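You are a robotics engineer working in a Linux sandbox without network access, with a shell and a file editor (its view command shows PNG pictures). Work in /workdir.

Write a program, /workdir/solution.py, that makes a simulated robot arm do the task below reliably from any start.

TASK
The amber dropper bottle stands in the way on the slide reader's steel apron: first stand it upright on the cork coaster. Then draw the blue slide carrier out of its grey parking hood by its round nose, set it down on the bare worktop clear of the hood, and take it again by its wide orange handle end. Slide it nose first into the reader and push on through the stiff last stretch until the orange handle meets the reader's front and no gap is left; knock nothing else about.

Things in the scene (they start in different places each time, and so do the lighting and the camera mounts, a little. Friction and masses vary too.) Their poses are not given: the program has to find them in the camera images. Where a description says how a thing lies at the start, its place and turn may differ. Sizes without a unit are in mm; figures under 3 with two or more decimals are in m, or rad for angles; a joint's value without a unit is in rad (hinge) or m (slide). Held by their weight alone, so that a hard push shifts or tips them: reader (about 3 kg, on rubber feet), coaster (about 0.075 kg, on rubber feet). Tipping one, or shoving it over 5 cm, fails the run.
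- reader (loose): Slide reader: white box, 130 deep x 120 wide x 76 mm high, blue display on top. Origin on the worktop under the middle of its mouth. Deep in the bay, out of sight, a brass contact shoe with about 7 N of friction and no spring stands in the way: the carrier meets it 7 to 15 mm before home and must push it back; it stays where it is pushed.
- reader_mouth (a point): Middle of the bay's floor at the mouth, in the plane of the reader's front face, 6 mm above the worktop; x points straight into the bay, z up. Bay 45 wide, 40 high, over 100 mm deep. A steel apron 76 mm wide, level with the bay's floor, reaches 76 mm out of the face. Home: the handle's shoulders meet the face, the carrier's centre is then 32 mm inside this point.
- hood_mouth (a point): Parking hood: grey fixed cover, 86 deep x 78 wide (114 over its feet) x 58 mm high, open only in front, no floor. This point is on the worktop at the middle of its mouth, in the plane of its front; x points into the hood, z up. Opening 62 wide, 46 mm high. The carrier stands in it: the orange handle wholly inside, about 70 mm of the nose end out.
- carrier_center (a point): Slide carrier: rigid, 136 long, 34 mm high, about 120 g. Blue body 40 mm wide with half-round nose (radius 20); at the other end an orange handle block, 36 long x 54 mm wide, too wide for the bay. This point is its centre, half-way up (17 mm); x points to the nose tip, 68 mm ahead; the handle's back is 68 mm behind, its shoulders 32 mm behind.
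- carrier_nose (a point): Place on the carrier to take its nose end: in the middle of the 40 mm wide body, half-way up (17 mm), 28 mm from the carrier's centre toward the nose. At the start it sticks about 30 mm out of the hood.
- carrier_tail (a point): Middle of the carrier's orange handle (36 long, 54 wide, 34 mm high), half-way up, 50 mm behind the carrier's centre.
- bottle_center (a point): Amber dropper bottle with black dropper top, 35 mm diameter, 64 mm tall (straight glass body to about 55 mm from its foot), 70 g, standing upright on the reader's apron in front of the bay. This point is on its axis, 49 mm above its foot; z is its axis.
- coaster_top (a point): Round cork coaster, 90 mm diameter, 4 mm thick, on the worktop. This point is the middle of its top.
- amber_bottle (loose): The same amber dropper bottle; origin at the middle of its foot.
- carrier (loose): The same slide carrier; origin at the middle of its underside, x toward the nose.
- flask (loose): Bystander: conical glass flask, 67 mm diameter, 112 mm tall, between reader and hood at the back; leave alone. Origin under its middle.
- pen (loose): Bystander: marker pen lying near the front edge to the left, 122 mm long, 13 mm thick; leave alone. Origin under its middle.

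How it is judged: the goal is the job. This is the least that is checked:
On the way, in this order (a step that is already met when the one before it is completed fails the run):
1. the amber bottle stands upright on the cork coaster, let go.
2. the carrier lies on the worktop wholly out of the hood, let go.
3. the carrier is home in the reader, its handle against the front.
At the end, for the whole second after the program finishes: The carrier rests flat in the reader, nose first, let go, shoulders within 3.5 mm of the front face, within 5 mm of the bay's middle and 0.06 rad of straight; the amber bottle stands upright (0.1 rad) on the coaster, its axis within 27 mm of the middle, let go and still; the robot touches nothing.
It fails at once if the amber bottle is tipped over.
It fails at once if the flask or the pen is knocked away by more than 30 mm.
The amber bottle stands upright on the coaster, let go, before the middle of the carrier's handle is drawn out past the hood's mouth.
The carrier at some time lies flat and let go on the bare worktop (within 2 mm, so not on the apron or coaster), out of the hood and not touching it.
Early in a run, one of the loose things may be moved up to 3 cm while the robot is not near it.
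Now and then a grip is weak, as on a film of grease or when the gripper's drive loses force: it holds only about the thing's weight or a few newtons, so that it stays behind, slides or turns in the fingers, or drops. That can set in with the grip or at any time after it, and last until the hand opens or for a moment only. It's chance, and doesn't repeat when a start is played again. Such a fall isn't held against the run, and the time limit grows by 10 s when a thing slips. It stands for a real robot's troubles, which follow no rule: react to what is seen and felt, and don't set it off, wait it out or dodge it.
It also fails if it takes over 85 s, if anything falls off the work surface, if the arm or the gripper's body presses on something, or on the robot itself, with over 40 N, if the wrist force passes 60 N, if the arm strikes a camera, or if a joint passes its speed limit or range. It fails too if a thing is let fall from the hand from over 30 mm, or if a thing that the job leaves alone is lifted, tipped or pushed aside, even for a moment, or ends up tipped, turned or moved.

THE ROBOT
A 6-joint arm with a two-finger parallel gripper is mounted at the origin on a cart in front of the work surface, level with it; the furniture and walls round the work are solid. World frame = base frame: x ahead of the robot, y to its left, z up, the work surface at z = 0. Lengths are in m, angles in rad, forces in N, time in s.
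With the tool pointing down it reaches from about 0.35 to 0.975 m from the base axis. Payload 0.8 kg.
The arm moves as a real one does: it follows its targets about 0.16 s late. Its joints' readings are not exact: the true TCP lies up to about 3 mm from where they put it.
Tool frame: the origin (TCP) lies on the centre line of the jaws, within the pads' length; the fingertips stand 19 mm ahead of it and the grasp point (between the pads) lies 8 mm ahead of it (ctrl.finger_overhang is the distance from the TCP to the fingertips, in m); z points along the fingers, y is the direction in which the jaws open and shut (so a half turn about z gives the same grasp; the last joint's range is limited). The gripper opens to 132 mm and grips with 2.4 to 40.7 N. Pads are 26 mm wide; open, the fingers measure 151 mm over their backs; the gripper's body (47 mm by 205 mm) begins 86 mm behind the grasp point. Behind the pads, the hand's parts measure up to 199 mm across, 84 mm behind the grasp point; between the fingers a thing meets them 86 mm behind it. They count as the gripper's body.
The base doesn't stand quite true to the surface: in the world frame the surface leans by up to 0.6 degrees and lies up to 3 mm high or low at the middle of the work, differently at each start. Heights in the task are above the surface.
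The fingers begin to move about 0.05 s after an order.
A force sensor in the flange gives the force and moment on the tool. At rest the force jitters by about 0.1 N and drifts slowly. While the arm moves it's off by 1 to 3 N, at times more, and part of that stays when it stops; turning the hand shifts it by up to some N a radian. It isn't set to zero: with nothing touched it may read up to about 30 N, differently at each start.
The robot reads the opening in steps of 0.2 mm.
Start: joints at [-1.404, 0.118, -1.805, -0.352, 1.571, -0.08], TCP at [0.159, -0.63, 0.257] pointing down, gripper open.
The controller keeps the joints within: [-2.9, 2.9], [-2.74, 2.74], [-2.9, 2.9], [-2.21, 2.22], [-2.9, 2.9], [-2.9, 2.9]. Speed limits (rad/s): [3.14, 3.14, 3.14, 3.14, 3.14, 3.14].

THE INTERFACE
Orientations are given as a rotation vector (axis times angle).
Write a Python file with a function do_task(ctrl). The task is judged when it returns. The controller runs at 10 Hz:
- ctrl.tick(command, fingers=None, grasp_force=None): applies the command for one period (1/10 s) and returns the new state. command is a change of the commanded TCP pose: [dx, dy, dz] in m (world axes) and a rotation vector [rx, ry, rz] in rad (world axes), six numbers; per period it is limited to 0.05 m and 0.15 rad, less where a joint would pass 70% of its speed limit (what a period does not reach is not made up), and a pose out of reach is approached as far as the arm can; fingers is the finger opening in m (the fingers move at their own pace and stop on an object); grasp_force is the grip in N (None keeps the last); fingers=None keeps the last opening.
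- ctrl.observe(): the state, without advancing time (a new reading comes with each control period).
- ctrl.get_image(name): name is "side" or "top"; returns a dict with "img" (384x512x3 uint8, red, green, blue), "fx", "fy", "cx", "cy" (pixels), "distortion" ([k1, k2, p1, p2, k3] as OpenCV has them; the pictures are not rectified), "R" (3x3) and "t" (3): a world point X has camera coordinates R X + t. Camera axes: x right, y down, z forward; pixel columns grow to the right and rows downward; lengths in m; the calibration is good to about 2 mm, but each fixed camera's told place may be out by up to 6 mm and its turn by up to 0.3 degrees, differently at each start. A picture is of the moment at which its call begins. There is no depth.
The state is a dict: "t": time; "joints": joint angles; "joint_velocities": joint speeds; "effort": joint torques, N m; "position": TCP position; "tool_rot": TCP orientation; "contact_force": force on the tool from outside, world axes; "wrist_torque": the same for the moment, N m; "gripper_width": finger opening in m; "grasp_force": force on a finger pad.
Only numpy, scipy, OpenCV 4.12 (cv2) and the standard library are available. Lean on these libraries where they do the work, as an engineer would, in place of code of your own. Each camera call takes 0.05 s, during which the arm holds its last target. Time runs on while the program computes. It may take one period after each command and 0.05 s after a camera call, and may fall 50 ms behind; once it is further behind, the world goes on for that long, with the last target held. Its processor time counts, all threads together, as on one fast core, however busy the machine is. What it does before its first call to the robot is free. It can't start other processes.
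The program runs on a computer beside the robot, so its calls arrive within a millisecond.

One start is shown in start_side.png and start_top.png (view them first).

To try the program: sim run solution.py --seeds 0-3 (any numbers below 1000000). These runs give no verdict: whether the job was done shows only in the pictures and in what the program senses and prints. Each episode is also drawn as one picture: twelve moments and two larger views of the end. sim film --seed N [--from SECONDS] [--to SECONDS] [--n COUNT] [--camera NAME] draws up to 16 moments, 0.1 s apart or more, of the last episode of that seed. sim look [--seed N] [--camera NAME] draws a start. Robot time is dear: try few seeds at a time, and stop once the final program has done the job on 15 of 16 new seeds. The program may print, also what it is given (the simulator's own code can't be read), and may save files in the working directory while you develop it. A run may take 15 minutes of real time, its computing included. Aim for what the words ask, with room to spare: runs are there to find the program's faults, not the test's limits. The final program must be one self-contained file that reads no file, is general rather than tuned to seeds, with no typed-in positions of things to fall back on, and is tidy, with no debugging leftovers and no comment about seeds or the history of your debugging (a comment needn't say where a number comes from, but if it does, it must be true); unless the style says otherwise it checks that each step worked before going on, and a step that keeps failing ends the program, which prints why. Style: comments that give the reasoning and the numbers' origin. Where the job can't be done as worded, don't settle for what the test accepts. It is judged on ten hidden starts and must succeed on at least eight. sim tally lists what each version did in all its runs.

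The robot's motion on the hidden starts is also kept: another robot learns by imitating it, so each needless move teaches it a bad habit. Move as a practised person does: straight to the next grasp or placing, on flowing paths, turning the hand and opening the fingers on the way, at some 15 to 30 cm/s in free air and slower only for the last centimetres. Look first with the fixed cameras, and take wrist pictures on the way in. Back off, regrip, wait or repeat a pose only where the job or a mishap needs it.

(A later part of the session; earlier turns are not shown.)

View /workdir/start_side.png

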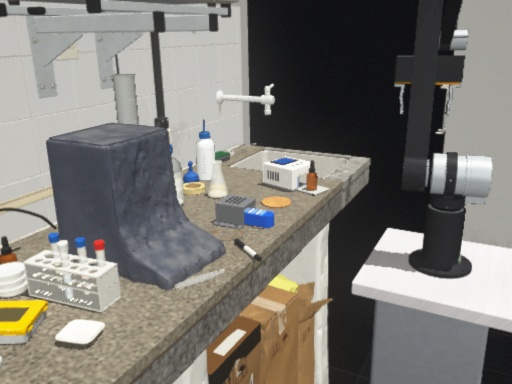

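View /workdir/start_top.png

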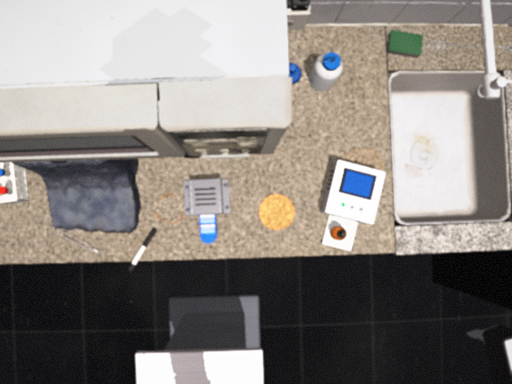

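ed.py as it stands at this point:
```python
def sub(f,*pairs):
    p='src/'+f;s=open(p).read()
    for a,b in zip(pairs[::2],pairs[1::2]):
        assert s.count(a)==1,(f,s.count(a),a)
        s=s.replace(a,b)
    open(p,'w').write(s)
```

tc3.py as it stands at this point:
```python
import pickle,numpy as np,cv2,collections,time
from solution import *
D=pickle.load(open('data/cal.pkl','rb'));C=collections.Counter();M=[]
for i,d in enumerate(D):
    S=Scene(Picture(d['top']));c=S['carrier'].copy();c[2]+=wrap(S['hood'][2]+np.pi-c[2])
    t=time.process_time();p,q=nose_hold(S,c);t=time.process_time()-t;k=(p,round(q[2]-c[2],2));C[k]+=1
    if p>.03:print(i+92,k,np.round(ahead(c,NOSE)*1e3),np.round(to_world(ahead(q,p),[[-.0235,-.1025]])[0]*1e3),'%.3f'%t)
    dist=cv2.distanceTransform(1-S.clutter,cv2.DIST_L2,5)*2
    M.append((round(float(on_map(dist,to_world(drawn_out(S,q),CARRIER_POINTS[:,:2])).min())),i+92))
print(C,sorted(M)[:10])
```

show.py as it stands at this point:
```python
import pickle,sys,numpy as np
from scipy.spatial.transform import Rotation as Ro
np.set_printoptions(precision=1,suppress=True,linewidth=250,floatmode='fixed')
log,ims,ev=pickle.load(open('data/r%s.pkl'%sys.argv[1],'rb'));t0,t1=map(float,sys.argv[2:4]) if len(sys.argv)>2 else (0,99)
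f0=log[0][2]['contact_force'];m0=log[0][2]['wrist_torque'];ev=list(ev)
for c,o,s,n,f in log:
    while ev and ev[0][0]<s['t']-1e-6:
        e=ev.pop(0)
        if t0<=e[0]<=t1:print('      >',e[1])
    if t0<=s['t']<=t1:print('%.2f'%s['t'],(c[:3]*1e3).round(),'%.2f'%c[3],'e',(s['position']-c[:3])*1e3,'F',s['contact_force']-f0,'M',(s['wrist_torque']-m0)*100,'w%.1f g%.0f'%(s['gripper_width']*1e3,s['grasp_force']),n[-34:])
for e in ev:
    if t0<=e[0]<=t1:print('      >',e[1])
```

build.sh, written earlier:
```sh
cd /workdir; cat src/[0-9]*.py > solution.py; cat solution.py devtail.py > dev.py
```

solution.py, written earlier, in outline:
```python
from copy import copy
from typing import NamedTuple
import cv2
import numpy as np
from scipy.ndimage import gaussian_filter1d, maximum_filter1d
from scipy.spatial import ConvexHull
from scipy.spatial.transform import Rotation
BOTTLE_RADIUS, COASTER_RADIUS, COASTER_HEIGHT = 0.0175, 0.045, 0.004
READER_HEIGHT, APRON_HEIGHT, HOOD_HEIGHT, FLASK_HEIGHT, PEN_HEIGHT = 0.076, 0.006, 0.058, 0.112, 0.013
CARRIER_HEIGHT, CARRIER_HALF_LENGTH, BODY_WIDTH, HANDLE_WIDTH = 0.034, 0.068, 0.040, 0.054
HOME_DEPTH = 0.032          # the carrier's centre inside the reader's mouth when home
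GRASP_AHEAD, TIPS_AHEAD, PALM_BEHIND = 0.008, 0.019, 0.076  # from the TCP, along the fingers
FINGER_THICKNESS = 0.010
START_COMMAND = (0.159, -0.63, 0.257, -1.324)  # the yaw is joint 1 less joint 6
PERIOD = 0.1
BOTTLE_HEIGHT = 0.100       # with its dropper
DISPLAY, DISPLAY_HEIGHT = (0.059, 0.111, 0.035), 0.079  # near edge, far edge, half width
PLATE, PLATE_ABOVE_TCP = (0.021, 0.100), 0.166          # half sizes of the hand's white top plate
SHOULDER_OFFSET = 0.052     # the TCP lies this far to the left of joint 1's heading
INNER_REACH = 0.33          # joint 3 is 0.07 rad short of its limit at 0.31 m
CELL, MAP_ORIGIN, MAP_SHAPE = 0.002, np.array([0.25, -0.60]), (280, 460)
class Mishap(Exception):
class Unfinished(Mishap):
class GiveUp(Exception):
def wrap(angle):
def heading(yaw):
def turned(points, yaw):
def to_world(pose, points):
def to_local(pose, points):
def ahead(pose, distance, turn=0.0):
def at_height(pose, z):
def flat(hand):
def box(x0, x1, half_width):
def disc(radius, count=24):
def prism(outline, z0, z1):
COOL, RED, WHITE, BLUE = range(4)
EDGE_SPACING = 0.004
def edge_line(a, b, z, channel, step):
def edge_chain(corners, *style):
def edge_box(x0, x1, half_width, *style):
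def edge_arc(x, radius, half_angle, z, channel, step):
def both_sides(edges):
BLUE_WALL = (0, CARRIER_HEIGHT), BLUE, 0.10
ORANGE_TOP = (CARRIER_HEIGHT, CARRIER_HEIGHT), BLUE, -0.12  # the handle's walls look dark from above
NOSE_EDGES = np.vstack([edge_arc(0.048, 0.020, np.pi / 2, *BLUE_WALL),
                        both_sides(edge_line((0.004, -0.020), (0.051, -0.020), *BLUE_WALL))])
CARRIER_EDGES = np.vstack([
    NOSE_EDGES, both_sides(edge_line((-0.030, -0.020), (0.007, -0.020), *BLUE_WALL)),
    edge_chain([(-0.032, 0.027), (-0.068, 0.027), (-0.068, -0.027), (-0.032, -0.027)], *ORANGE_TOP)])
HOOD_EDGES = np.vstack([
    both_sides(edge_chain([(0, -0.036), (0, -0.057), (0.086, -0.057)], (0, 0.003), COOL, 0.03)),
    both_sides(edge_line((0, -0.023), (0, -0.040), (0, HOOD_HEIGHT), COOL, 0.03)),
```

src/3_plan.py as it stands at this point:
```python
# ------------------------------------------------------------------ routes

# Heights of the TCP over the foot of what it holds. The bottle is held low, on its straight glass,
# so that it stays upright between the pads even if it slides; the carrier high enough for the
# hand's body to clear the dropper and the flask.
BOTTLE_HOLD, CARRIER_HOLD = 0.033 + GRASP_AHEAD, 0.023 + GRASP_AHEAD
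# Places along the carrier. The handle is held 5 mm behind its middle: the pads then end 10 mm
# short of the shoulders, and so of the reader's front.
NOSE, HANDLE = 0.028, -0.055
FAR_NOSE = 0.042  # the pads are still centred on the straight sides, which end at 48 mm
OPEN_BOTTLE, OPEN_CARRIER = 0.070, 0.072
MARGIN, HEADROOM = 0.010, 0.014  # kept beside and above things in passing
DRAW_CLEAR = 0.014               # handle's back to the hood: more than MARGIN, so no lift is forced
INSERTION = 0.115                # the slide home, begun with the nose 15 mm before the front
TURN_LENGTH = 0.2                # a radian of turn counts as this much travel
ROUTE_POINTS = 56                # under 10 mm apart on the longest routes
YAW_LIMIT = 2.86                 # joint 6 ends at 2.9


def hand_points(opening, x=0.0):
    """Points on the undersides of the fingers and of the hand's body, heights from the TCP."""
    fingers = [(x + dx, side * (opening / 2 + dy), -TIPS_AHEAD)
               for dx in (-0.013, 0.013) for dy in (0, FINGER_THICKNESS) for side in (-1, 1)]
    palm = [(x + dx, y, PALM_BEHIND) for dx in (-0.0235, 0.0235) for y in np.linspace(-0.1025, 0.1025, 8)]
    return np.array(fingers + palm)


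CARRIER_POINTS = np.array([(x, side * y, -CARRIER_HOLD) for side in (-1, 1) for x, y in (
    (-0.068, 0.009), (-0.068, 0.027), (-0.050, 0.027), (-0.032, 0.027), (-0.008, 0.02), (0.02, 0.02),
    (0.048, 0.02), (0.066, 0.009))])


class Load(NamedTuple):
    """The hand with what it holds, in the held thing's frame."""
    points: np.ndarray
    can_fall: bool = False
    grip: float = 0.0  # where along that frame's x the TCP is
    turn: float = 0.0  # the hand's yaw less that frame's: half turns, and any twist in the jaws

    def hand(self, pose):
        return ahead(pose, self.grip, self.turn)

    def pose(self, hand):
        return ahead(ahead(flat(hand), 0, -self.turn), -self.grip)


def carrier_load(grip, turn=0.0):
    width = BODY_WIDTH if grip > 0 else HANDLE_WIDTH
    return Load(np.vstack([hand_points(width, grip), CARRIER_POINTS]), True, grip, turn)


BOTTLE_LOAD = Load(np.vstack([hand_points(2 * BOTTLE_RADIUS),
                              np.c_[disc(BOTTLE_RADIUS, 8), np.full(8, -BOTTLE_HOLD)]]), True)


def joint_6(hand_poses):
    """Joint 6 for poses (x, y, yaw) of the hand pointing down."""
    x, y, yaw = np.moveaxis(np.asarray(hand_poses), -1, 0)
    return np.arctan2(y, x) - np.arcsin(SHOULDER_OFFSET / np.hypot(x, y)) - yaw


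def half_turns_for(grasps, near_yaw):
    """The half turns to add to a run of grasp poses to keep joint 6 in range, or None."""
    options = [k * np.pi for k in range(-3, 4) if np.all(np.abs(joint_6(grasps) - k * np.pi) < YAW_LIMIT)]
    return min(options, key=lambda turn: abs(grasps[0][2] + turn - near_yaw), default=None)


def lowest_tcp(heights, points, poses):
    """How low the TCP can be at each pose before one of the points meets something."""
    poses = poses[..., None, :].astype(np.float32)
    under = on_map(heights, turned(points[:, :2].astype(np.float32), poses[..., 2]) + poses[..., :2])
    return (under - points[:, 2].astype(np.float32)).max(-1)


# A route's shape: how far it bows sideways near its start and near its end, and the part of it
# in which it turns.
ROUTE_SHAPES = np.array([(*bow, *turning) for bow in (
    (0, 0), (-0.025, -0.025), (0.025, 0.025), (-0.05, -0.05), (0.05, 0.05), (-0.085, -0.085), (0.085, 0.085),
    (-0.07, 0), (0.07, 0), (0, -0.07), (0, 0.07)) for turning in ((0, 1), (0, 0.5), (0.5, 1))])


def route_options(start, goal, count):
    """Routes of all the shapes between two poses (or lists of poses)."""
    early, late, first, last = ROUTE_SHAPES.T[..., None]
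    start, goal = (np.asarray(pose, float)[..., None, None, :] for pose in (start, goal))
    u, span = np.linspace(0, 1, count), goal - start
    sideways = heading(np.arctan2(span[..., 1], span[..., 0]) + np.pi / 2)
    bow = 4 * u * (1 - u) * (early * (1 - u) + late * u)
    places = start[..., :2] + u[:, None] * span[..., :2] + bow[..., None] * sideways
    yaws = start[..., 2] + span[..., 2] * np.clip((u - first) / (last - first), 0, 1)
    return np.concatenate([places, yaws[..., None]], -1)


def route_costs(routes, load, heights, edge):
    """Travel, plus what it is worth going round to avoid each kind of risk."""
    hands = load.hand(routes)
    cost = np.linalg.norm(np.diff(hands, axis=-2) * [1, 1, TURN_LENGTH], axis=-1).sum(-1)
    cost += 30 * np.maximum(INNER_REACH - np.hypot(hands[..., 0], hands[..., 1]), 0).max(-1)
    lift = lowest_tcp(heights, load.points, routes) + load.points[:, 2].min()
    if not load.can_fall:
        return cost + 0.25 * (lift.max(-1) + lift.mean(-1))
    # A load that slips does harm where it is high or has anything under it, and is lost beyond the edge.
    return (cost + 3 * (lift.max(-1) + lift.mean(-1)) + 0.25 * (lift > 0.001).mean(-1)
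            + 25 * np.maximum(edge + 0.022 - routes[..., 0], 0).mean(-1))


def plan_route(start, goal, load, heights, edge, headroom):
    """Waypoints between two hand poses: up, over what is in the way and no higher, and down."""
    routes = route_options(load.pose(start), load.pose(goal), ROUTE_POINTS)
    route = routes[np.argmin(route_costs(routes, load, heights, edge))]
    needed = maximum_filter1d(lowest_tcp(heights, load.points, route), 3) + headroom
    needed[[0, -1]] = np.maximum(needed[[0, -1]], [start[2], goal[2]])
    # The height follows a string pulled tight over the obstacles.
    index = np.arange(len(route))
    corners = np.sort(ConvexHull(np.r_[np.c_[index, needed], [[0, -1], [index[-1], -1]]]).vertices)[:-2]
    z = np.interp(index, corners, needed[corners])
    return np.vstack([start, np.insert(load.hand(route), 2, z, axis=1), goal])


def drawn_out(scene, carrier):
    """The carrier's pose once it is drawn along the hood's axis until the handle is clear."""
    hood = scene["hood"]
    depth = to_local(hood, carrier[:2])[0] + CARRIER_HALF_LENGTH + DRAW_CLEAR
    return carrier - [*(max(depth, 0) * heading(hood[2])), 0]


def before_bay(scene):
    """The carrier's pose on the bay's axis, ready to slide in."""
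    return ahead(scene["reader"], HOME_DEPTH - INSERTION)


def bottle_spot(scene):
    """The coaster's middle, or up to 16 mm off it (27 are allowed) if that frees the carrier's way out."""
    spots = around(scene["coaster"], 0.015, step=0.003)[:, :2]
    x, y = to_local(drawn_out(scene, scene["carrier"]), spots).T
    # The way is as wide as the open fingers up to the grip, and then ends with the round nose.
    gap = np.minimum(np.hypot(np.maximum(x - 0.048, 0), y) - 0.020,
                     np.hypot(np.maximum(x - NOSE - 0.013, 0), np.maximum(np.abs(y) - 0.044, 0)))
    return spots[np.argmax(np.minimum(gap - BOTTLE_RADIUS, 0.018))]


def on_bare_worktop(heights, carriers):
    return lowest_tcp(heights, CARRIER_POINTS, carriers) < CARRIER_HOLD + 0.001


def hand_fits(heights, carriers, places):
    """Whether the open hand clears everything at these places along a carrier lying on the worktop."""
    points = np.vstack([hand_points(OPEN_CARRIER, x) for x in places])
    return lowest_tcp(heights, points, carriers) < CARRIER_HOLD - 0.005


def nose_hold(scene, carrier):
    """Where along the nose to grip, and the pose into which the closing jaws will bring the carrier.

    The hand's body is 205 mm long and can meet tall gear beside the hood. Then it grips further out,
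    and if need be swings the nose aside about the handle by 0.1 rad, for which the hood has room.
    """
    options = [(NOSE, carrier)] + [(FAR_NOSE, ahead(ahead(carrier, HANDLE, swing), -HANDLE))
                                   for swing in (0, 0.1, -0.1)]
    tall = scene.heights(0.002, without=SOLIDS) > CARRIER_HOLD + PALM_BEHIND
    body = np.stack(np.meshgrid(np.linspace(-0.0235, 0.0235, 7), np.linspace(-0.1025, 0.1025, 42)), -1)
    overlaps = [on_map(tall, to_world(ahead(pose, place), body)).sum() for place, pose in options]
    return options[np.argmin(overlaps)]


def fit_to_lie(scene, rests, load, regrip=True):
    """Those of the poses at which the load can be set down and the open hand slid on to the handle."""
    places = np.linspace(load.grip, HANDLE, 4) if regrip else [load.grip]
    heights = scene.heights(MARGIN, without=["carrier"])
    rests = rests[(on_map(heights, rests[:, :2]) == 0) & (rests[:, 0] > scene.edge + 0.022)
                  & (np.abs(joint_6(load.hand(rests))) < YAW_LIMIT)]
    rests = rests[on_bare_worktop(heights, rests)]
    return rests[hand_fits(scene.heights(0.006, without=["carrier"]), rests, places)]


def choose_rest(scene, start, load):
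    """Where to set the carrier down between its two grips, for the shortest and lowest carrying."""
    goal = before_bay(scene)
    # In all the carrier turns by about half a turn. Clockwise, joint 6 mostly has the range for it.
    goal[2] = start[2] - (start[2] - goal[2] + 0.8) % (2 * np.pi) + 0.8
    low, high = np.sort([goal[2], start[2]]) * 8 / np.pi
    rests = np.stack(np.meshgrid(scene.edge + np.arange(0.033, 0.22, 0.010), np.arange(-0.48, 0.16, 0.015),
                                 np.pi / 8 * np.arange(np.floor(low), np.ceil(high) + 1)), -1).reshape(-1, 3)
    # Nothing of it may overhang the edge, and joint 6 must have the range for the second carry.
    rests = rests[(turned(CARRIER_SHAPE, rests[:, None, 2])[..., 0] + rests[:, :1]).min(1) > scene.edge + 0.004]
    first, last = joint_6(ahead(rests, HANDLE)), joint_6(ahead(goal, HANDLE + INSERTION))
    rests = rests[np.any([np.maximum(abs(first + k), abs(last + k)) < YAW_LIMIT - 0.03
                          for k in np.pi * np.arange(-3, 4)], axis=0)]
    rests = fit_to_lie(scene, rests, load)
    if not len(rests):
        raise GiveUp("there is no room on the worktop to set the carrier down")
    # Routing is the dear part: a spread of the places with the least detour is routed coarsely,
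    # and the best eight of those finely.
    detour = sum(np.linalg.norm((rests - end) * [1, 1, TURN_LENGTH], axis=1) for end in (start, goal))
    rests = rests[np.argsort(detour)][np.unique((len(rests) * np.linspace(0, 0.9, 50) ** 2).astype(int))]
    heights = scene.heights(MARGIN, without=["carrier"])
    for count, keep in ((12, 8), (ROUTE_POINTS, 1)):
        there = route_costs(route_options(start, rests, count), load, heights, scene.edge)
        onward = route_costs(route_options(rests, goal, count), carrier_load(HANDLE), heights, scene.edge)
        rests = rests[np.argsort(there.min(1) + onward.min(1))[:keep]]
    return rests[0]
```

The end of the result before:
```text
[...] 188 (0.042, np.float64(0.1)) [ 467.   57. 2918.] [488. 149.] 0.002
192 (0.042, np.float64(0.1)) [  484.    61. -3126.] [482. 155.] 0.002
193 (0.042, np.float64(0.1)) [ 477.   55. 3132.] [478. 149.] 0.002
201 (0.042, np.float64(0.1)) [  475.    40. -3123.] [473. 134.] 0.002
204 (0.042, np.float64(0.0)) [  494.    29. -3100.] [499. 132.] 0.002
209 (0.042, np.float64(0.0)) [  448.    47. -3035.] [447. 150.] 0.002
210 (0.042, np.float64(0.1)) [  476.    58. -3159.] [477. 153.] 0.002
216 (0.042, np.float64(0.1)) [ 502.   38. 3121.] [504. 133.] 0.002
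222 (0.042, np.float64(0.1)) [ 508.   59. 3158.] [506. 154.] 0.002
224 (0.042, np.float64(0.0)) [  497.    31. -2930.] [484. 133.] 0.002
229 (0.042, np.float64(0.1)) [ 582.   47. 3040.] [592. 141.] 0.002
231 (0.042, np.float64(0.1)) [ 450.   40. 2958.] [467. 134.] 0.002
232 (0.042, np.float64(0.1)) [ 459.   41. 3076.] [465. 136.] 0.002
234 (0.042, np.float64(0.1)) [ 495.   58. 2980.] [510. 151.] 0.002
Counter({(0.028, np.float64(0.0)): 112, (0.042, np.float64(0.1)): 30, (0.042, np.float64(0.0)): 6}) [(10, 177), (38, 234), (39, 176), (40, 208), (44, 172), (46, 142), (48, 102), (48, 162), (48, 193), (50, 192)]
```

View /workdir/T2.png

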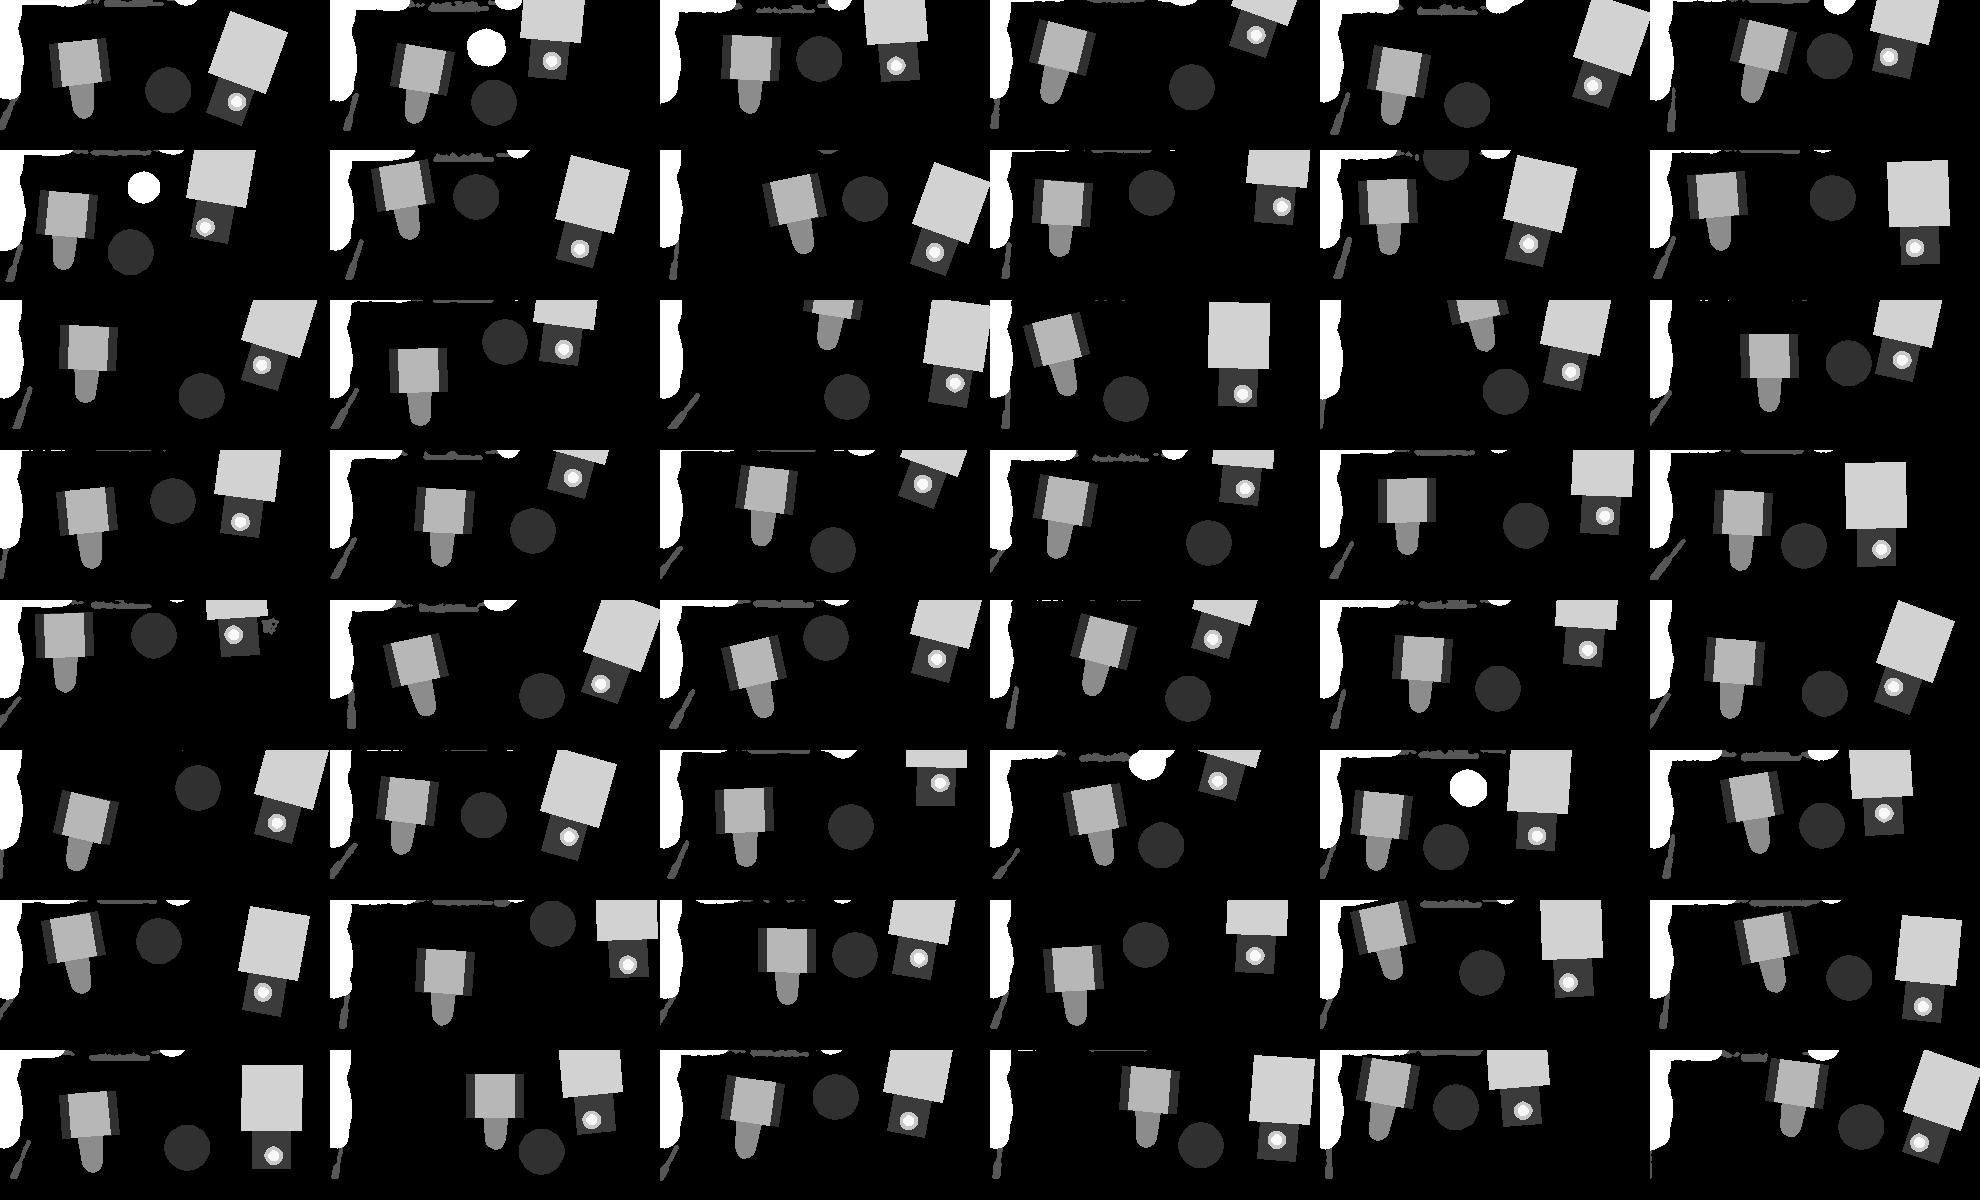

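```bash
cd /workdir && python3 - <<'E'
from ed import sub
sub('3_plan.py','''PALM_BEHIND
    body =''','''PALM_BEHIND
    tall &= np.roll(tall, round(0.10 / CELL), axis=0)  # the dust cover's first 10 cm are low (side pictures)
    body =''')
E
sh build.sh; python3 tc3.py; sim run dev.py --seeds 8,172,182
```

```text
172 (0.042, np.float64(0.1)) [  625.    60. -3129.] [623. 155.] 0.002
176 (0.042, np.float64(0.1)) [ 583.   66. 2990.] [597. 159.] 0.002
182 (0.042, np.float64(0.1)) [ 594.   64. 3008.] [606. 158.] 0.002
229 (0.042, np.float64(0.1)) [ 582.   47. 3040.] [592. 141.] 0.002
Counter({(0.028, np.float64(0.0)): 144, (0.042, np.float64(0.1)): 4}) [(10, 177), (37, 234), (39, 176), (40, 208), (44, 172), (46, 192), (46, 193), (48, 102), (48, 142), (48, 162)]
seed 8: ran (24.95 s)
  peaks (forces smoothed over 0.04 s; joint_speed as a share of its limit): {'wrist_N': 14.78, 'joint_speed': 0.37}
  printed:
    23.6 The carrier is home (gap seen: 0.6 mm).
    hold ['[39.7 17.7]', '[42.6 28.9]', '[-50.3  10.8]'] land ['46.0', '32.3', '39.1'] offset [ -2.2  -1.8   0.  -16.2]
    blue ['[ 0 -3]'] 0/16 0/19 0/14 0/13 0/15 0/18 0/20 | amber 67.0@47.9 81.0@61.6 81.0@61.8 81.0@60.8 78.0@59.1 78.0@58.9 66.0@64.7
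    weak [] stalls []
    log 4467
seed 172: ran (30.7 s, 0.05 s of it while the program computed)
  peaks (forces smoothed over 0.04 s; joint_speed as a share of its limit): {'wrist_N': 6.35, 'joint_speed': 0.4}
  printed:
    11.8 Trying to load the carrier into the reader: the carrier sags in the fingers.
    15.5 Trying to load the carrier into the reader: the carrier sags in the fingers.
    18.9 Trying to load the carrier into the reader: the carrier sags in the fingers.
    22.1 Trying to load the carrier into the reader: the carrier sags in the fingers.
    24.6 Trying to load the carrier into the reader: the carrier sags in the fingers.
    27.4 Trying to load the carrier into the reader: the carrier sags in the fingers.
    29.3 Stopping: could not load the carrier into the reader in 6 tries.
    hold ['[ 41.1 -41.9]', '[ 43.1 -25. ]', '[30.9 -4.6]', '[30.7 -9.4]', '[-55.   0.]', '[-55.   0.]', '[-46.3   8.6]'] land ['45.3', '33.0', '33.5', '34.1', '34.5', '34.1', '34.2'] offset [  0.1   3.6   0.  -11.1]
    blue ['[ 6 -1]'] 33/15 29/19 42/15 27/13 27/13 13/14 | amber 55.0@47.9 69.0@61.5 70.0@61.8 68.0@60.5 68.0@60.3 53.0@63.5
    weak [] stalls []
    log 3019
seed 182: ran (28.15 s)
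  peaks (forces smoothed over 0.04 s; joint_speed as a share of its limit): {'wrist_N': 14.58, 'joint_speed': 0.6}
  printed:
    10.7 Trying to load the carrier into the reader: the hand or its load ran into something.
    26.8 The carrier is home (gap seen: -0.4 mm).
    hold ['[42.  0.]', '[44.7 62.2]', '[44.7 83.7]', '[-51.6  11.4]'] land ['45.1', '32.5', '30.8', '38.8'] offset [-3.6  2.5  0.  -9.8]
    blue ['[ 1 -2]'] 0/20 0/70 0/63 0/24 8/15 1/78 3/95 0/82 | amber 61.0@47.7 70.0@57.7 74.0@60.8 74.0@60.4 70.0@55.5 58.0@61.6
    weak [] stalls [(6.1, 0.2)]
    log 7664
seed 8 drawn, picture: /workdir/pics/film_35_8.png
seed 172 drawn, picture: /workdir/pics/film_35_172.png
seed 182 drawn, picture: /workdir/pics/film_35_182.png
3 run
```

```bash
cd /workdir && python3 show.py 7664 8.3 13.5 | cut -c1-140 | grep -v "PLATE\|READER\|COAST\|BOTT"; python3 show.py 3019 8.3 11.8 | cut -c1-140 | grep -v "PLATE\|READER\|COAST\|BOTT"; cat > ts.py <<'E'
import pickle,numpy as np,cv2
from solution import *
D=pickle.load(open('data/cal.pkl','rb'));A=[]
for i,d in enumerate(D):
    S=Scene(Picture(d['top']));p=Picture(d['side']);a=SideView(p,S['carrier']).shift
    w=p.silhouette(prism(to_world(S['reader'],box(*DISPLAY)),DISPLAY_HEIGHT,DISPLAY_HEIGHT))
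    rim=cv2.dilate(w,np.ones((5,5),np.uint8));x,y,W,H=cv2.boundingRect(rim)
    t=(w.astype(np.float32)-(rim-w))[y:y+H,x:x+W]
    m=cv2.matchTemplate(SideView.blue(p)[y-8:y+H+8,x-8:x+W+8].astype(np.float32),t,cv2.TM_CCORR);_,v,_,l=cv2.minMaxLoc(m)
    A.append([i+92,*a,*(np.array(l)-8),v/w.sum()*100])
A=np.array(A).astype(int);d=A[:,1:3]-A[:,3:5];print(d.mean(0),d.std(0),A[:,5].min());print(A[np.abs(d-np.median(d,0)).max(1)>1.5])
E
python3 ts.py
```

```text
8.30 [558.0  16.0  78.0] -0.06 e [-22.7 -28.5  12.1] F [-3.3 -4.7 -0.2] M [ 41.3 -35.3   8.7] w72.1 g0 rrier/approach/reach/travel/follow
8.40 [566.0  32.0  73.0] -0.04 e [-16.7 -27.6  10.5] F [-4.6 -4.9 -2.5] M [ 41.9 -34.0   8.7] w72.1 g0 rrier/approach/reach/travel/follow
8.50 [571.0  45.0  69.0] -0.03 e [-11.4 -23.8   9.1] F [-2.5 -5.4 -0.5] M [ 44.0 -35.0   8.8] w72.1 g0 rrier/approach/reach/travel/follow
8.60 [574.0  53.0  63.0] -0.02 e [ -6.6 -16.2  10.8] F [-3.8 -4.5 -0.4] M [ 44.1 -34.9   8.9] w72.1 g0 rrier/approach/reach/travel/follow
8.70 [574.0  55.0  50.0] -0.02 e [-2.7 -5.0 16.8] F [-3.8 -5.5  0.6] M [ 45.2 -34.1   7.7] w72.1 g0 rrier/approach/reach/travel/follow
8.80 [574.0  55.0  40.0] -0.02 e [-2.3  2.4 16.2] F [-5.2 -5.3 -1.6] M [ 46.1 -27.4  26.7] w72.1 g0 rrier/approach/reach/travel/follow
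8.90 [574.0  55.0  33.0] -0.02 e [-1.4  4.4 12.3] F [-8.1 -5.0  0.2] M [ 52.7 -22.4  66.2] w72.1 g0 rrier/approach/reach/travel/follow
9.00 [574.0  55.0  31.0] -0.02 e [-0.9  6.3  7.1] F [-11.4  -3.7   1.2] M [ 76.3 -18.8  85.6] w72.1 g0 rrier/approach/reach/travel/follow
9.10 [574.0  55.0  31.0] -0.02 e [-0.3  6.1  3.3] F [-13.4  -4.6   1.3] M [ 76.6 -16.5 100.9] w72.1 g0 rrier/rest_carrier/approach/settle
9.20 [574.0  55.0  31.0] -0.02 e [-0.1  6.0  1.9] F [-14.0  -4.6   1.8] M [ 72.2 -15.2 103.6] w72.1 g0 rrier/rest_carrier/approach/settle
9.30 [574.0  55.0  31.0] -0.02 e [0.1 6.1 1.6] F [-14.5  -5.1   2.7] M [ 73.7 -12.1 106.6] w72.1 g0 rrier/rest_carrier/approach/settle
9.40 [574.0  55.0  31.0] -0.02 e [0.2 6.1 1.6] F [-14.2  -4.9   2.6] M [ 73.7 -11.9 108.2] w72.1 g0 rrier/rest_carrier/approach/settle
9.50 [574.0  55.0  31.0] -0.02 e [0.2 6.1 1.6] F [-14.6  -4.8   2.4] M [ 72.9 -11.9 109.5] w72.1 g0 rrier/rest_carrier/approach/settle
9.60 [574.0  55.0  31.0] -0.02 e [0.2 6.1 1.6] F [-14.3  -5.1   2.6] M [ 73.6 -11.9 109.2] w72.1 g0 rrier/rest_carrier/approach/settle
      > fit ['CARRIER_EDGES'] [ 613.    61.4 3010.6] d[0. 0. 0.] sup 0.00 seen 0.00
      > fit ['CARRIER_EDGES'] [ 611.3   62.5 3100.2] d[  2.3   1.1 -50.4] sup 0.00 seen 0.00
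9.75 [574.0  55.0  31.0] -0.02 e [0.2 6.0 1.6] F [-15.1  -4.6   2.5] M [ 72.5 -10.5 108.1] w67.6 g0 load_carrier/rest_carrier/grip
9.85 [574.0  55.0  31.0] -0.02 e [0.0 6.0 1.4] F [-13.8  -4.5   2.1] M [ 69.0 -11.6 106.4] w49.7 g0 load_carrier/rest_carrier/grip
9.95 [574.0  55.0  31.0] -0.02 e [-0.1  5.7  1.3] F [-13.8  -4.3   1.7] M [ 63.0  -2.0 104.3] w41.1 g39 load_carrier/rest_carrier/grip
10.05 [574.0  55.0  31.0] -0.02 e [-0.1  5.7  1.3] F [-13.9  -4.2   1.8] M [ 62.9  -2.8 104.0] w41.1 g39 load_carrier/rest_carrier/grip
10.15 [572.0  55.0  33.0] -0.02 e [ 2.2  5.4 -0.8] F [-13.8  -4.0   2.5] M [ 63.2  -2.9 103.8] w41.1 g39 rrier/rest_carrier/draw_out/follow
10.25 [564.0  56.0  36.0] -0.02 e [ 9.6  4.4 -4.1] F [-10.3  -3.4   0.5] M [ 60.2 -24.1  82.4] w41.1 g39 rrier/rest_carrier/draw_out/follow
10.35 [553.0  58.0  37.0] -0.02 e [16.8  2.6 -2.8] F [-2.3 -3.3 -1.6] M [ 70.3 -36.5  17.5] w41.1 g39 rrier/rest_carrier/draw_out/follow
10.45 [570.0  61.0  34.0] -0.02 e [-6.3  0.8  2.0] F [-4.1 -3.5 -0.9] M [ 65.1 -25.1  17.2] w41.1 g39 /rest_carrier/draw_out/follow/halt
10.55 [574.0  60.0  34.0] -0.02 e [-9.9  1.5  1.1] F [-4.2 -3.2 -0.4] M [ 66.7 -23.7  20.4] w41.1 g39 rrier/rest_carrier/draw_out/follow
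10.65 [574.0  60.0  34.0] -0.02 e [-6.3  1.2  0.0] F [-3.1 -3.4 -1.9] M [ 70.4 -25.5  20.9] w41.1 g39 rrier/rest_carrier/draw_out/follow
10.75 [574.0  60.0  34.0] -0.02 e [-3.0  0.8  0.7] F [-5.3 -3.9 -2.1] M [ 70.2 -26.9  24.8] w41.1 g39 over_carrier/take_to_refuge/follow
10.85 [574.0  60.0  33.0] -0.02 e [-2.5  0.2  1.5] F [-6.9 -4.8 -0.5] M [ 62.7 -25.3  45.6] w41.1 g39 over_carrier/lay_down/w/touch_down
10.95 [574.0  60.0  31.0] -0.02 e [-2.6  0.1  1.5] F [-8.8 -4.4 -0.2] M [ 61.1 -24.2  56.4] w41.1 g39 over_carrier/lay_down/w/touch_down
11.05 [574.0  60.0  30.0] -0.02 e [-1.7 -0.3  2.7] F [-12.4  -5.7   5.2] M [59.2 22.1 76.8] w41.1 g39 over_carrier/lay_down/w/touch_down
11.15 [574.0  60.0  33.0] -0.02 e [-1.2 -0.3 -0.0] F [-13.8  -6.0   6.7] M [58.8 31.6 83.1] w41.1 g39 over_carrier/lay_down/w/touch_down
      > touch_down 32.5
11.25 [574.0  60.0  33.0] -0.02 e [-1.9  0.3 -1.0] F [-10.4  -4.0   1.3] M [ 64.0 -22.5  77.2] w45.6 g0 recover_carrier/lay_down/release
11.35 [574.0  60.0  33.0] -0.02 e [-2.4 -1.0 -1.4] F [-9.0 -4.1 -0.5] M [ 41.9 -22.1  67.6] w63.4 g0 recover_carrier/lay_down/release
11.45 [574.0  60.0  33.0] -0.02 e [-2.6 -0.7 -1.5] F [-9.1 -4.4 -0.3] M [ 49.5 -18.8  62.6] w71.0 g0 recover_carrier/lay_down/release
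      > fit ['CARRIER_EDGES'] [ 608.8   60.5 3119.3] d[0. 0. 0.] sup 0.00 seen 0.00
      > check_hold [42.  0.]
11.60 [573.0  58.0  33.0] -0.02 e [-1.6  0.9 -1.5] F [-9.2 -5.1 -0.3] M [ 48.6 -20.0  65.8] w71.9 g0 rrier/rest_carrier/approach/follow
11.70 [571.0  55.0  33.0] -0.02 e [-0.1  4.0 -1.5] F [-8.5 -3.9 -1.1] M [ 47.4 -19.4  61.3] w71.9 g0 rrier/rest_carrier/approach/follow
11.80 [571.0  54.0  33.0] -0.02 e [ 0.6  3.7 -1.6] F [-8.2 -3.9 -1.2] M [ 48.7 -21.6  59.9] w72.1 g0 rrier/rest_carrier/approach/follow
11.90 [571.0  54.0  33.0] -0.02 e [ 0.6  2.6 -1.7] F [-8.4 -3.7 -0.3] M [ 51.3 -21.5  59.0] w72.1 g0 rrier/rest_carrier/approach/settle
12.00 [571.0  54.0  33.0] -0.02 e [ 0.7  1.8 -1.6] F [-8.4 -3.1 -0.3] M [ 49.4 -21.4  61.4] w72.1 g0 rrier/rest_carrier/approach/settle
12.10 [571.0  54.0  33.0] -0.02 e [ 0.7  1.7 -1.6] F [-8.7 -3.2 -0.6] M [ 48.3 -21.8  60.3] w72.1 g0 rrier/rest_carrier/approach/settle
12.20 [571.0  54.0  33.0] -0.02 e [ 0.8  1.7 -1.6] F [-8.7 -3.4 -0.4] M [ 49.1 -21.1  60.2] w72.1 g0 rrier/rest_carrier/approach/settle
12.30 [571.0  54.0  33.0] -0.02 e [ 0.8  1.7 -1.6] F [-9.1 -3.5 -0.5] M [ 48.7 -21.3  60.4] w72.1 g0 rrier/rest_carrier/approach/settle
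12.40 [571.0  54.0  33.0] -0.02 e [ 0.7  1.7 -1.6] F [-8.8 -3.6 -0.3] M [ 49.2 -20.9  59.9] w72.1 g0 rrier/rest_carrier/approach/settle
      > fit ['CARRIER_EDGES'] [ 608.8   60.5 3119.3] d[0. 0. 0.] sup 0.00 seen 0.00
      > fit ['CARRIER_EDGES'] [ 608.8   60.5 3119.3] d[0. 0. 0.] sup 0.00 seen 0.00
12.55 [571.0  54.0  33.0] -0.02 e [ 0.7  1.6 -1.6] F [-8.7 -3.5 -0.2] M [ 46.7 -20.8  60.7] w67.6 g0 load_carrier/rest_carrier/grip
12.65 [571.0  54.0  33.0] -0.02 e [ 0.7  1.4 -1.7] F [-8.5 -4.2 -1.0] M [ 48.5 -17.6  59.5] w49.7 g0 load_carrier/rest_carrier/grip
12.75 [571.0  54.0  33.0] -0.02 e [ 0.6  1.4 -1.7] F [-8.4 -3.9 -0.9] M [ 48.9 -19.5  59.7] w40.3 g39 load_carrier/rest_carrier/grip
12.85 [571.0  54.0  33.0] -0.02 e [ 0.5  1.5 -1.7] F [-7.7 -3.6 -1.6] M [ 49.7 -27.3  63.5] w40.3 g39 load_carrier/rest_carrier/grip
12.95 [568.0  55.0  35.0] -0.02 e [ 2.5  1.7 -3.7] F [-6.3 -3.1 -3.4] M [ 62.2 -27.6  54.6] w40.3 g39 rrier/rest_carrier/draw_out/follow
13.05 [559.0  56.0  38.0] -0.02 e [11.4  1.5 -3.3] F [-3.0 -1.7 -3.6] M [ 87.3 -31.3  22.8] w40.3 g39 rrier/rest_carrier/draw_out/follow
13.15 [547.0  57.0  38.0] -0.02 e [18.9  0.2  1.7] F [-2.0 -3.1 -0.9] M [ 91.1 -51.2  30.6] w40.3 g39 rrier/rest_carrier/draw_out/follow
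13.25 [535.0  59.0  39.0] -0.02 e [19.7 -0.4  2.7] F [-2.2 -1.8 -1.1] M [110.3 -57.8  41.3] w40.3 g39 rrier/rest_carrier/draw_out/follow
13.35 [523.0  60.0  39.0] -0.02 e [19.1 -0.7  2.3] F [-2.4  0.0 -1.1] M [123.9 -62.4  46.2] w40.3 g39 rrier/rest_carrier/draw_out/follow
13.45 [511.0  62.0  39.0] -0.02 e [18.6 -1.0  2.0] F [-2.5 -0.4 -1.2] M [124.9 -60.9  50.5] w40.3 g39 rrier/rest_carrier/draw_out/follow
8.35 [578.0 -56.0 128.0] -0.05 e [ -8.4 -29.3  11.1] F [ 2.4 -0.6  1.1] M [-32.2  -9.5 -26.9] w72.1 g0 rrier/approach/reach/travel/follow
8.45 [583.0 -35.0 116.0] -0.02 e [ -8.2 -31.9  19.4] F [ 0.4  0.1 -0.4] M [-33.1 -12.8 -27.8] w72.1 g0 rrier/approach/reach/travel/follow
      > fit ['CARRIER_EDGES'] [  648.6    64.6 -3083.9] d[ 0.2  0.5 42.2] sup 1.00 seen 0.12
8.60 [589.0 -13.0 103.0] 0.02 e [ -7.5 -22.5  17.7] F [ 1.7  0.9 -0.3] M [-31.5 -12.6 -28.3] w72.1 g0 rrier/approach/reach/travel/follow
8.70 [595.0   7.0  91.0] 0.06 e [ -7.1 -25.5  20.4] F [ 2.4 -0.9  0.3] M [-34.1 -15.7 -30.1] w72.1 g0 rrier/approach/reach/travel/follow
8.80 [600.0  25.0  81.0] 0.08 e [ -7.6 -26.3  18.3] F [ 3.9 -0.2  1.7] M [-31.6 -15.4 -30.3] w72.1 g0 rrier/approach/reach/travel/follow
8.90 [603.0  39.0  73.0] 0.11 e [ -6.5 -22.8  16.1] F [ 3.7 -0.1 -0.5] M [-33.1 -16.9 -31.0] w72.1 g0 rrier/approach/reach/travel/follow
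9.00 [606.0  48.0  64.0] 0.12 e [ -4.3 -13.4  15.7] F [ 2.4 -0.7 -0.3] M [-32.8 -18.3 -32.1] w72.1 g0 rrier/approach/reach/travel/follow
9.10 [606.0  50.0  51.0] 0.13 e [-1.7 -4.9 19.7] F [ 0.9 -7.4  3.2] M [-17.1   0.5 -31.6] w72.1 g0 rrier/approach/reach/travel/follow
9.20 [606.0  50.0  40.0] 0.13 e [ 0.2 -4.1 18.6] F [ 3.2  0.2 -0.1] M [-31.9 -18.9 -33.2] w72.1 g0 rrier/approach/reach/travel/follow
9.30 [606.0  50.0  33.0] 0.13 e [ 1.3 -7.2 14.0] F [ 2.2 -0.7 -0.0] M [-48.9 -17.5 -31.4] w72.1 g0 rrier/approach/reach/travel/follow
9.40 [606.0  50.0  31.0] 0.13 e [ 3.0 -5.1  9.6] F [ 1.6 -0.9 -0.2] M [-36.5 -19.4 -32.9] w72.1 g0 rrier/approach/reach/travel/follow
9.50 [606.0  50.0  31.0] 0.13 e [ 3.5 -4.8  5.5] F [ 2.2 -2.5  0.1] M [-36.0 -16.6 -31.6] w72.1 g0 rrier/rest_carrier/approach/settle
9.60 [606.0  50.0  31.0] 0.13 e [ 4.3 -4.8  4.8] F [ 2.3 -3.4  0.2] M [-38.2 -18.4 -32.5] w72.1 g0 rrier/rest_carrier/approach/settle
9.70 [606.0  50.0  31.0] 0.13 e [ 2.8 -4.8  3.1] F [ 2.9 -5.1  0.9] M [-41.7 -20.7 -44.2] w72.1 g0 rrier/rest_carrier/approach/settle
9.80 [606.0  50.0  31.0] 0.13 e [ 2.2 -4.8  2.5] F [ 3.3 -5.4  1.2] M [-43.5 -22.8 -46.5] w72.1 g0 rrier/rest_carrier/approach/settle
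9.90 [606.0  50.0  31.0] 0.13 e [ 2.1 -4.8  2.4] F [ 3.4 -5.5  1.3] M [-43.9 -22.3 -46.1] w72.1 g0 rrier/rest_carrier/approach/settle
10.00 [606.0  50.0  31.0] 0.13 e [ 2.1 -4.8  2.4] F [ 3.3 -6.0  1.0] M [-43.8 -22.1 -46.5] w72.1 g0 rrier/rest_carrier/approach/settle
      > fit ['CARRIER_EDGES'] [  648.5    64.1 -3126.1] d[0. 0. 0.] sup 0.00 seen 0.00
      > fit ['CARRIER_EDGES'] [  648.5    64.1 -3126.1] d[0. 0. 0.] sup 0.00 seen 0.00
10.15 [606.0  50.0  31.0] 0.13 e [ 2.0 -4.8  2.3] F [ 3.1 -6.2  1.0] M [-44.1 -21.3 -45.4] w67.6 g0 load_carrier/rest_carrier/grip
10.25 [606.0  50.0  31.0] 0.13 e [ 1.8 -4.9  2.1] F [ 2.7 -5.7  0.5] M [-44.1 -18.9 -43.7] w49.7 g0 load_carrier/rest_carrier/grip
10.35 [606.0  50.0  31.0] 0.13 e [ 1.7 -5.1  2.0] F [ 2.4 -5.7  0.3] M [-49.5 -25.8 -39.1] w40.0 g40 load_carrier/rest_carrier/grip
10.45 [606.0  50.0  31.0] 0.13 e [ 1.7 -5.1  2.0] F [ 2.3 -5.6 -0.2] M [-49.5 -25.8 -38.7] w40.0 g40 load_carrier/rest_carrier/grip
10.55 [604.0  50.0  33.0] 0.13 e [ 3.9 -5.0 -0.2] F [ 3.7 -5.3  1.0] M [-49.0 -31.1 -41.9] w40.0 g40 rrier/rest_carrier/draw_out/follow
10.65 [596.0  50.0  36.0] 0.13 e [11.3 -4.7 -3.5] F [ 4.7 -6.0  1.3] M [-47.4 -43.0 -48.4] w40.0 g40 rrier/rest_carrier/draw_out/follow
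10.75 [584.0  50.0  37.0] 0.13 e [15.3 -4.6 -4.0] F [ 4.9 -5.4  0.9] M [-45.7 -40.9 -50.1] w40.0 g40 rrier/rest_carrier/draw_out/follow
10.85 [573.0  50.0  37.0] 0.13 e [16.3 -4.5 -3.8] F [ 3.3 -5.6 -0.5] M [-46.8 -39.8 -51.7] w40.0 g40 rrier/rest_carrier/draw_out/follow
10.95 [562.0  50.0  37.0] 0.13 e [15.8 -1.4 -3.7] F [ 3.3 -2.3  0.4] M [-80.7 -46.2 -51.4] w40.0 g40 rrier/rest_carrier/draw_out/follow
11.05 [551.0  49.0  37.0] 0.13 e [15.2 -1.3 -3.1] F [ 2.2 -1.9 -1.8] M [-73.1 -39.7 -70.4] w40.0 g40 rrier/rest_carrier/draw_out/follow
11.15 [540.0  49.0  37.0] 0.13 e [14.8 -2.2 -2.4] F [ 3.2 -3.2 -2.8] M [-90.6 -27.4 -57.0] w40.0 g40 rrier/rest_carrier/draw_out/follow
11.25 [530.0  49.0  37.0] 0.13 e [13.7 -2.2 -1.4] F [ 4.4 -3.2 -0.8] M [-98.8 -28.7 -69.0] w40.0 g40 rrier/rest_carrier/draw_out/follow
11.35 [524.0  49.0  37.0] 0.13 e [ 8.8 13.4 -1.0] F [ 1.6  3.0 -0.2] M [ -2.8 -10.4 -33.4] w40.0 g40 rrier/rest_carrier/draw_out/follow
11.45 [522.0  49.0  37.0] 0.13 e [ 3.6 11.7 -0.8] F [ 2.4  1.3 -0.6] M [ -5.9  -9.6 -24.7] w40.0 g40 rrier/rest_carrier/draw_out/follow
      > fit ['CARRIER_EDGES'] [  566.3    74.1 -2992. ] d[ 0.6  3.5 10.4] sup 1.00 seen 0.49
      > check_hold [ 41.1 -41.9]
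11.60 [521.0  48.0  42.0] 0.12 e [ 1.3  1.0 -4.6] F [ 2.5  0.6 -2.0] M [-33.8 -12.8 -28.6] w40.0 g40 carrier/rest_carrier/travel/follow
11.70 [522.0  44.0  49.0] 0.10 e [-0.1  8.6 -7.2] F [ 1.4 -0.5 -2.7] M [-35.2 -11.8 -32.1] w40.0 g40 carrier/rest_carrier/travel/follow
11.80 [523.0  33.0  50.0] 0.06 e [-1.9 18.7 -3.5] F [ 1.7  0.2 -1.7] M [-32.4  -9.3 -33.3] w40.0 g40 carrier/rest_carrier/travel/follow
      > blue_below 33/15
Traceback (most recent call last):
  File "/workdir/ts.py", line 5, in <module>
    S=Scene(Picture(d['top']));p=Picture(d['side']);a=SideView(p,S['carrier']).shift
                                         ~^^^^^^^^
KeyError: 'side'
```

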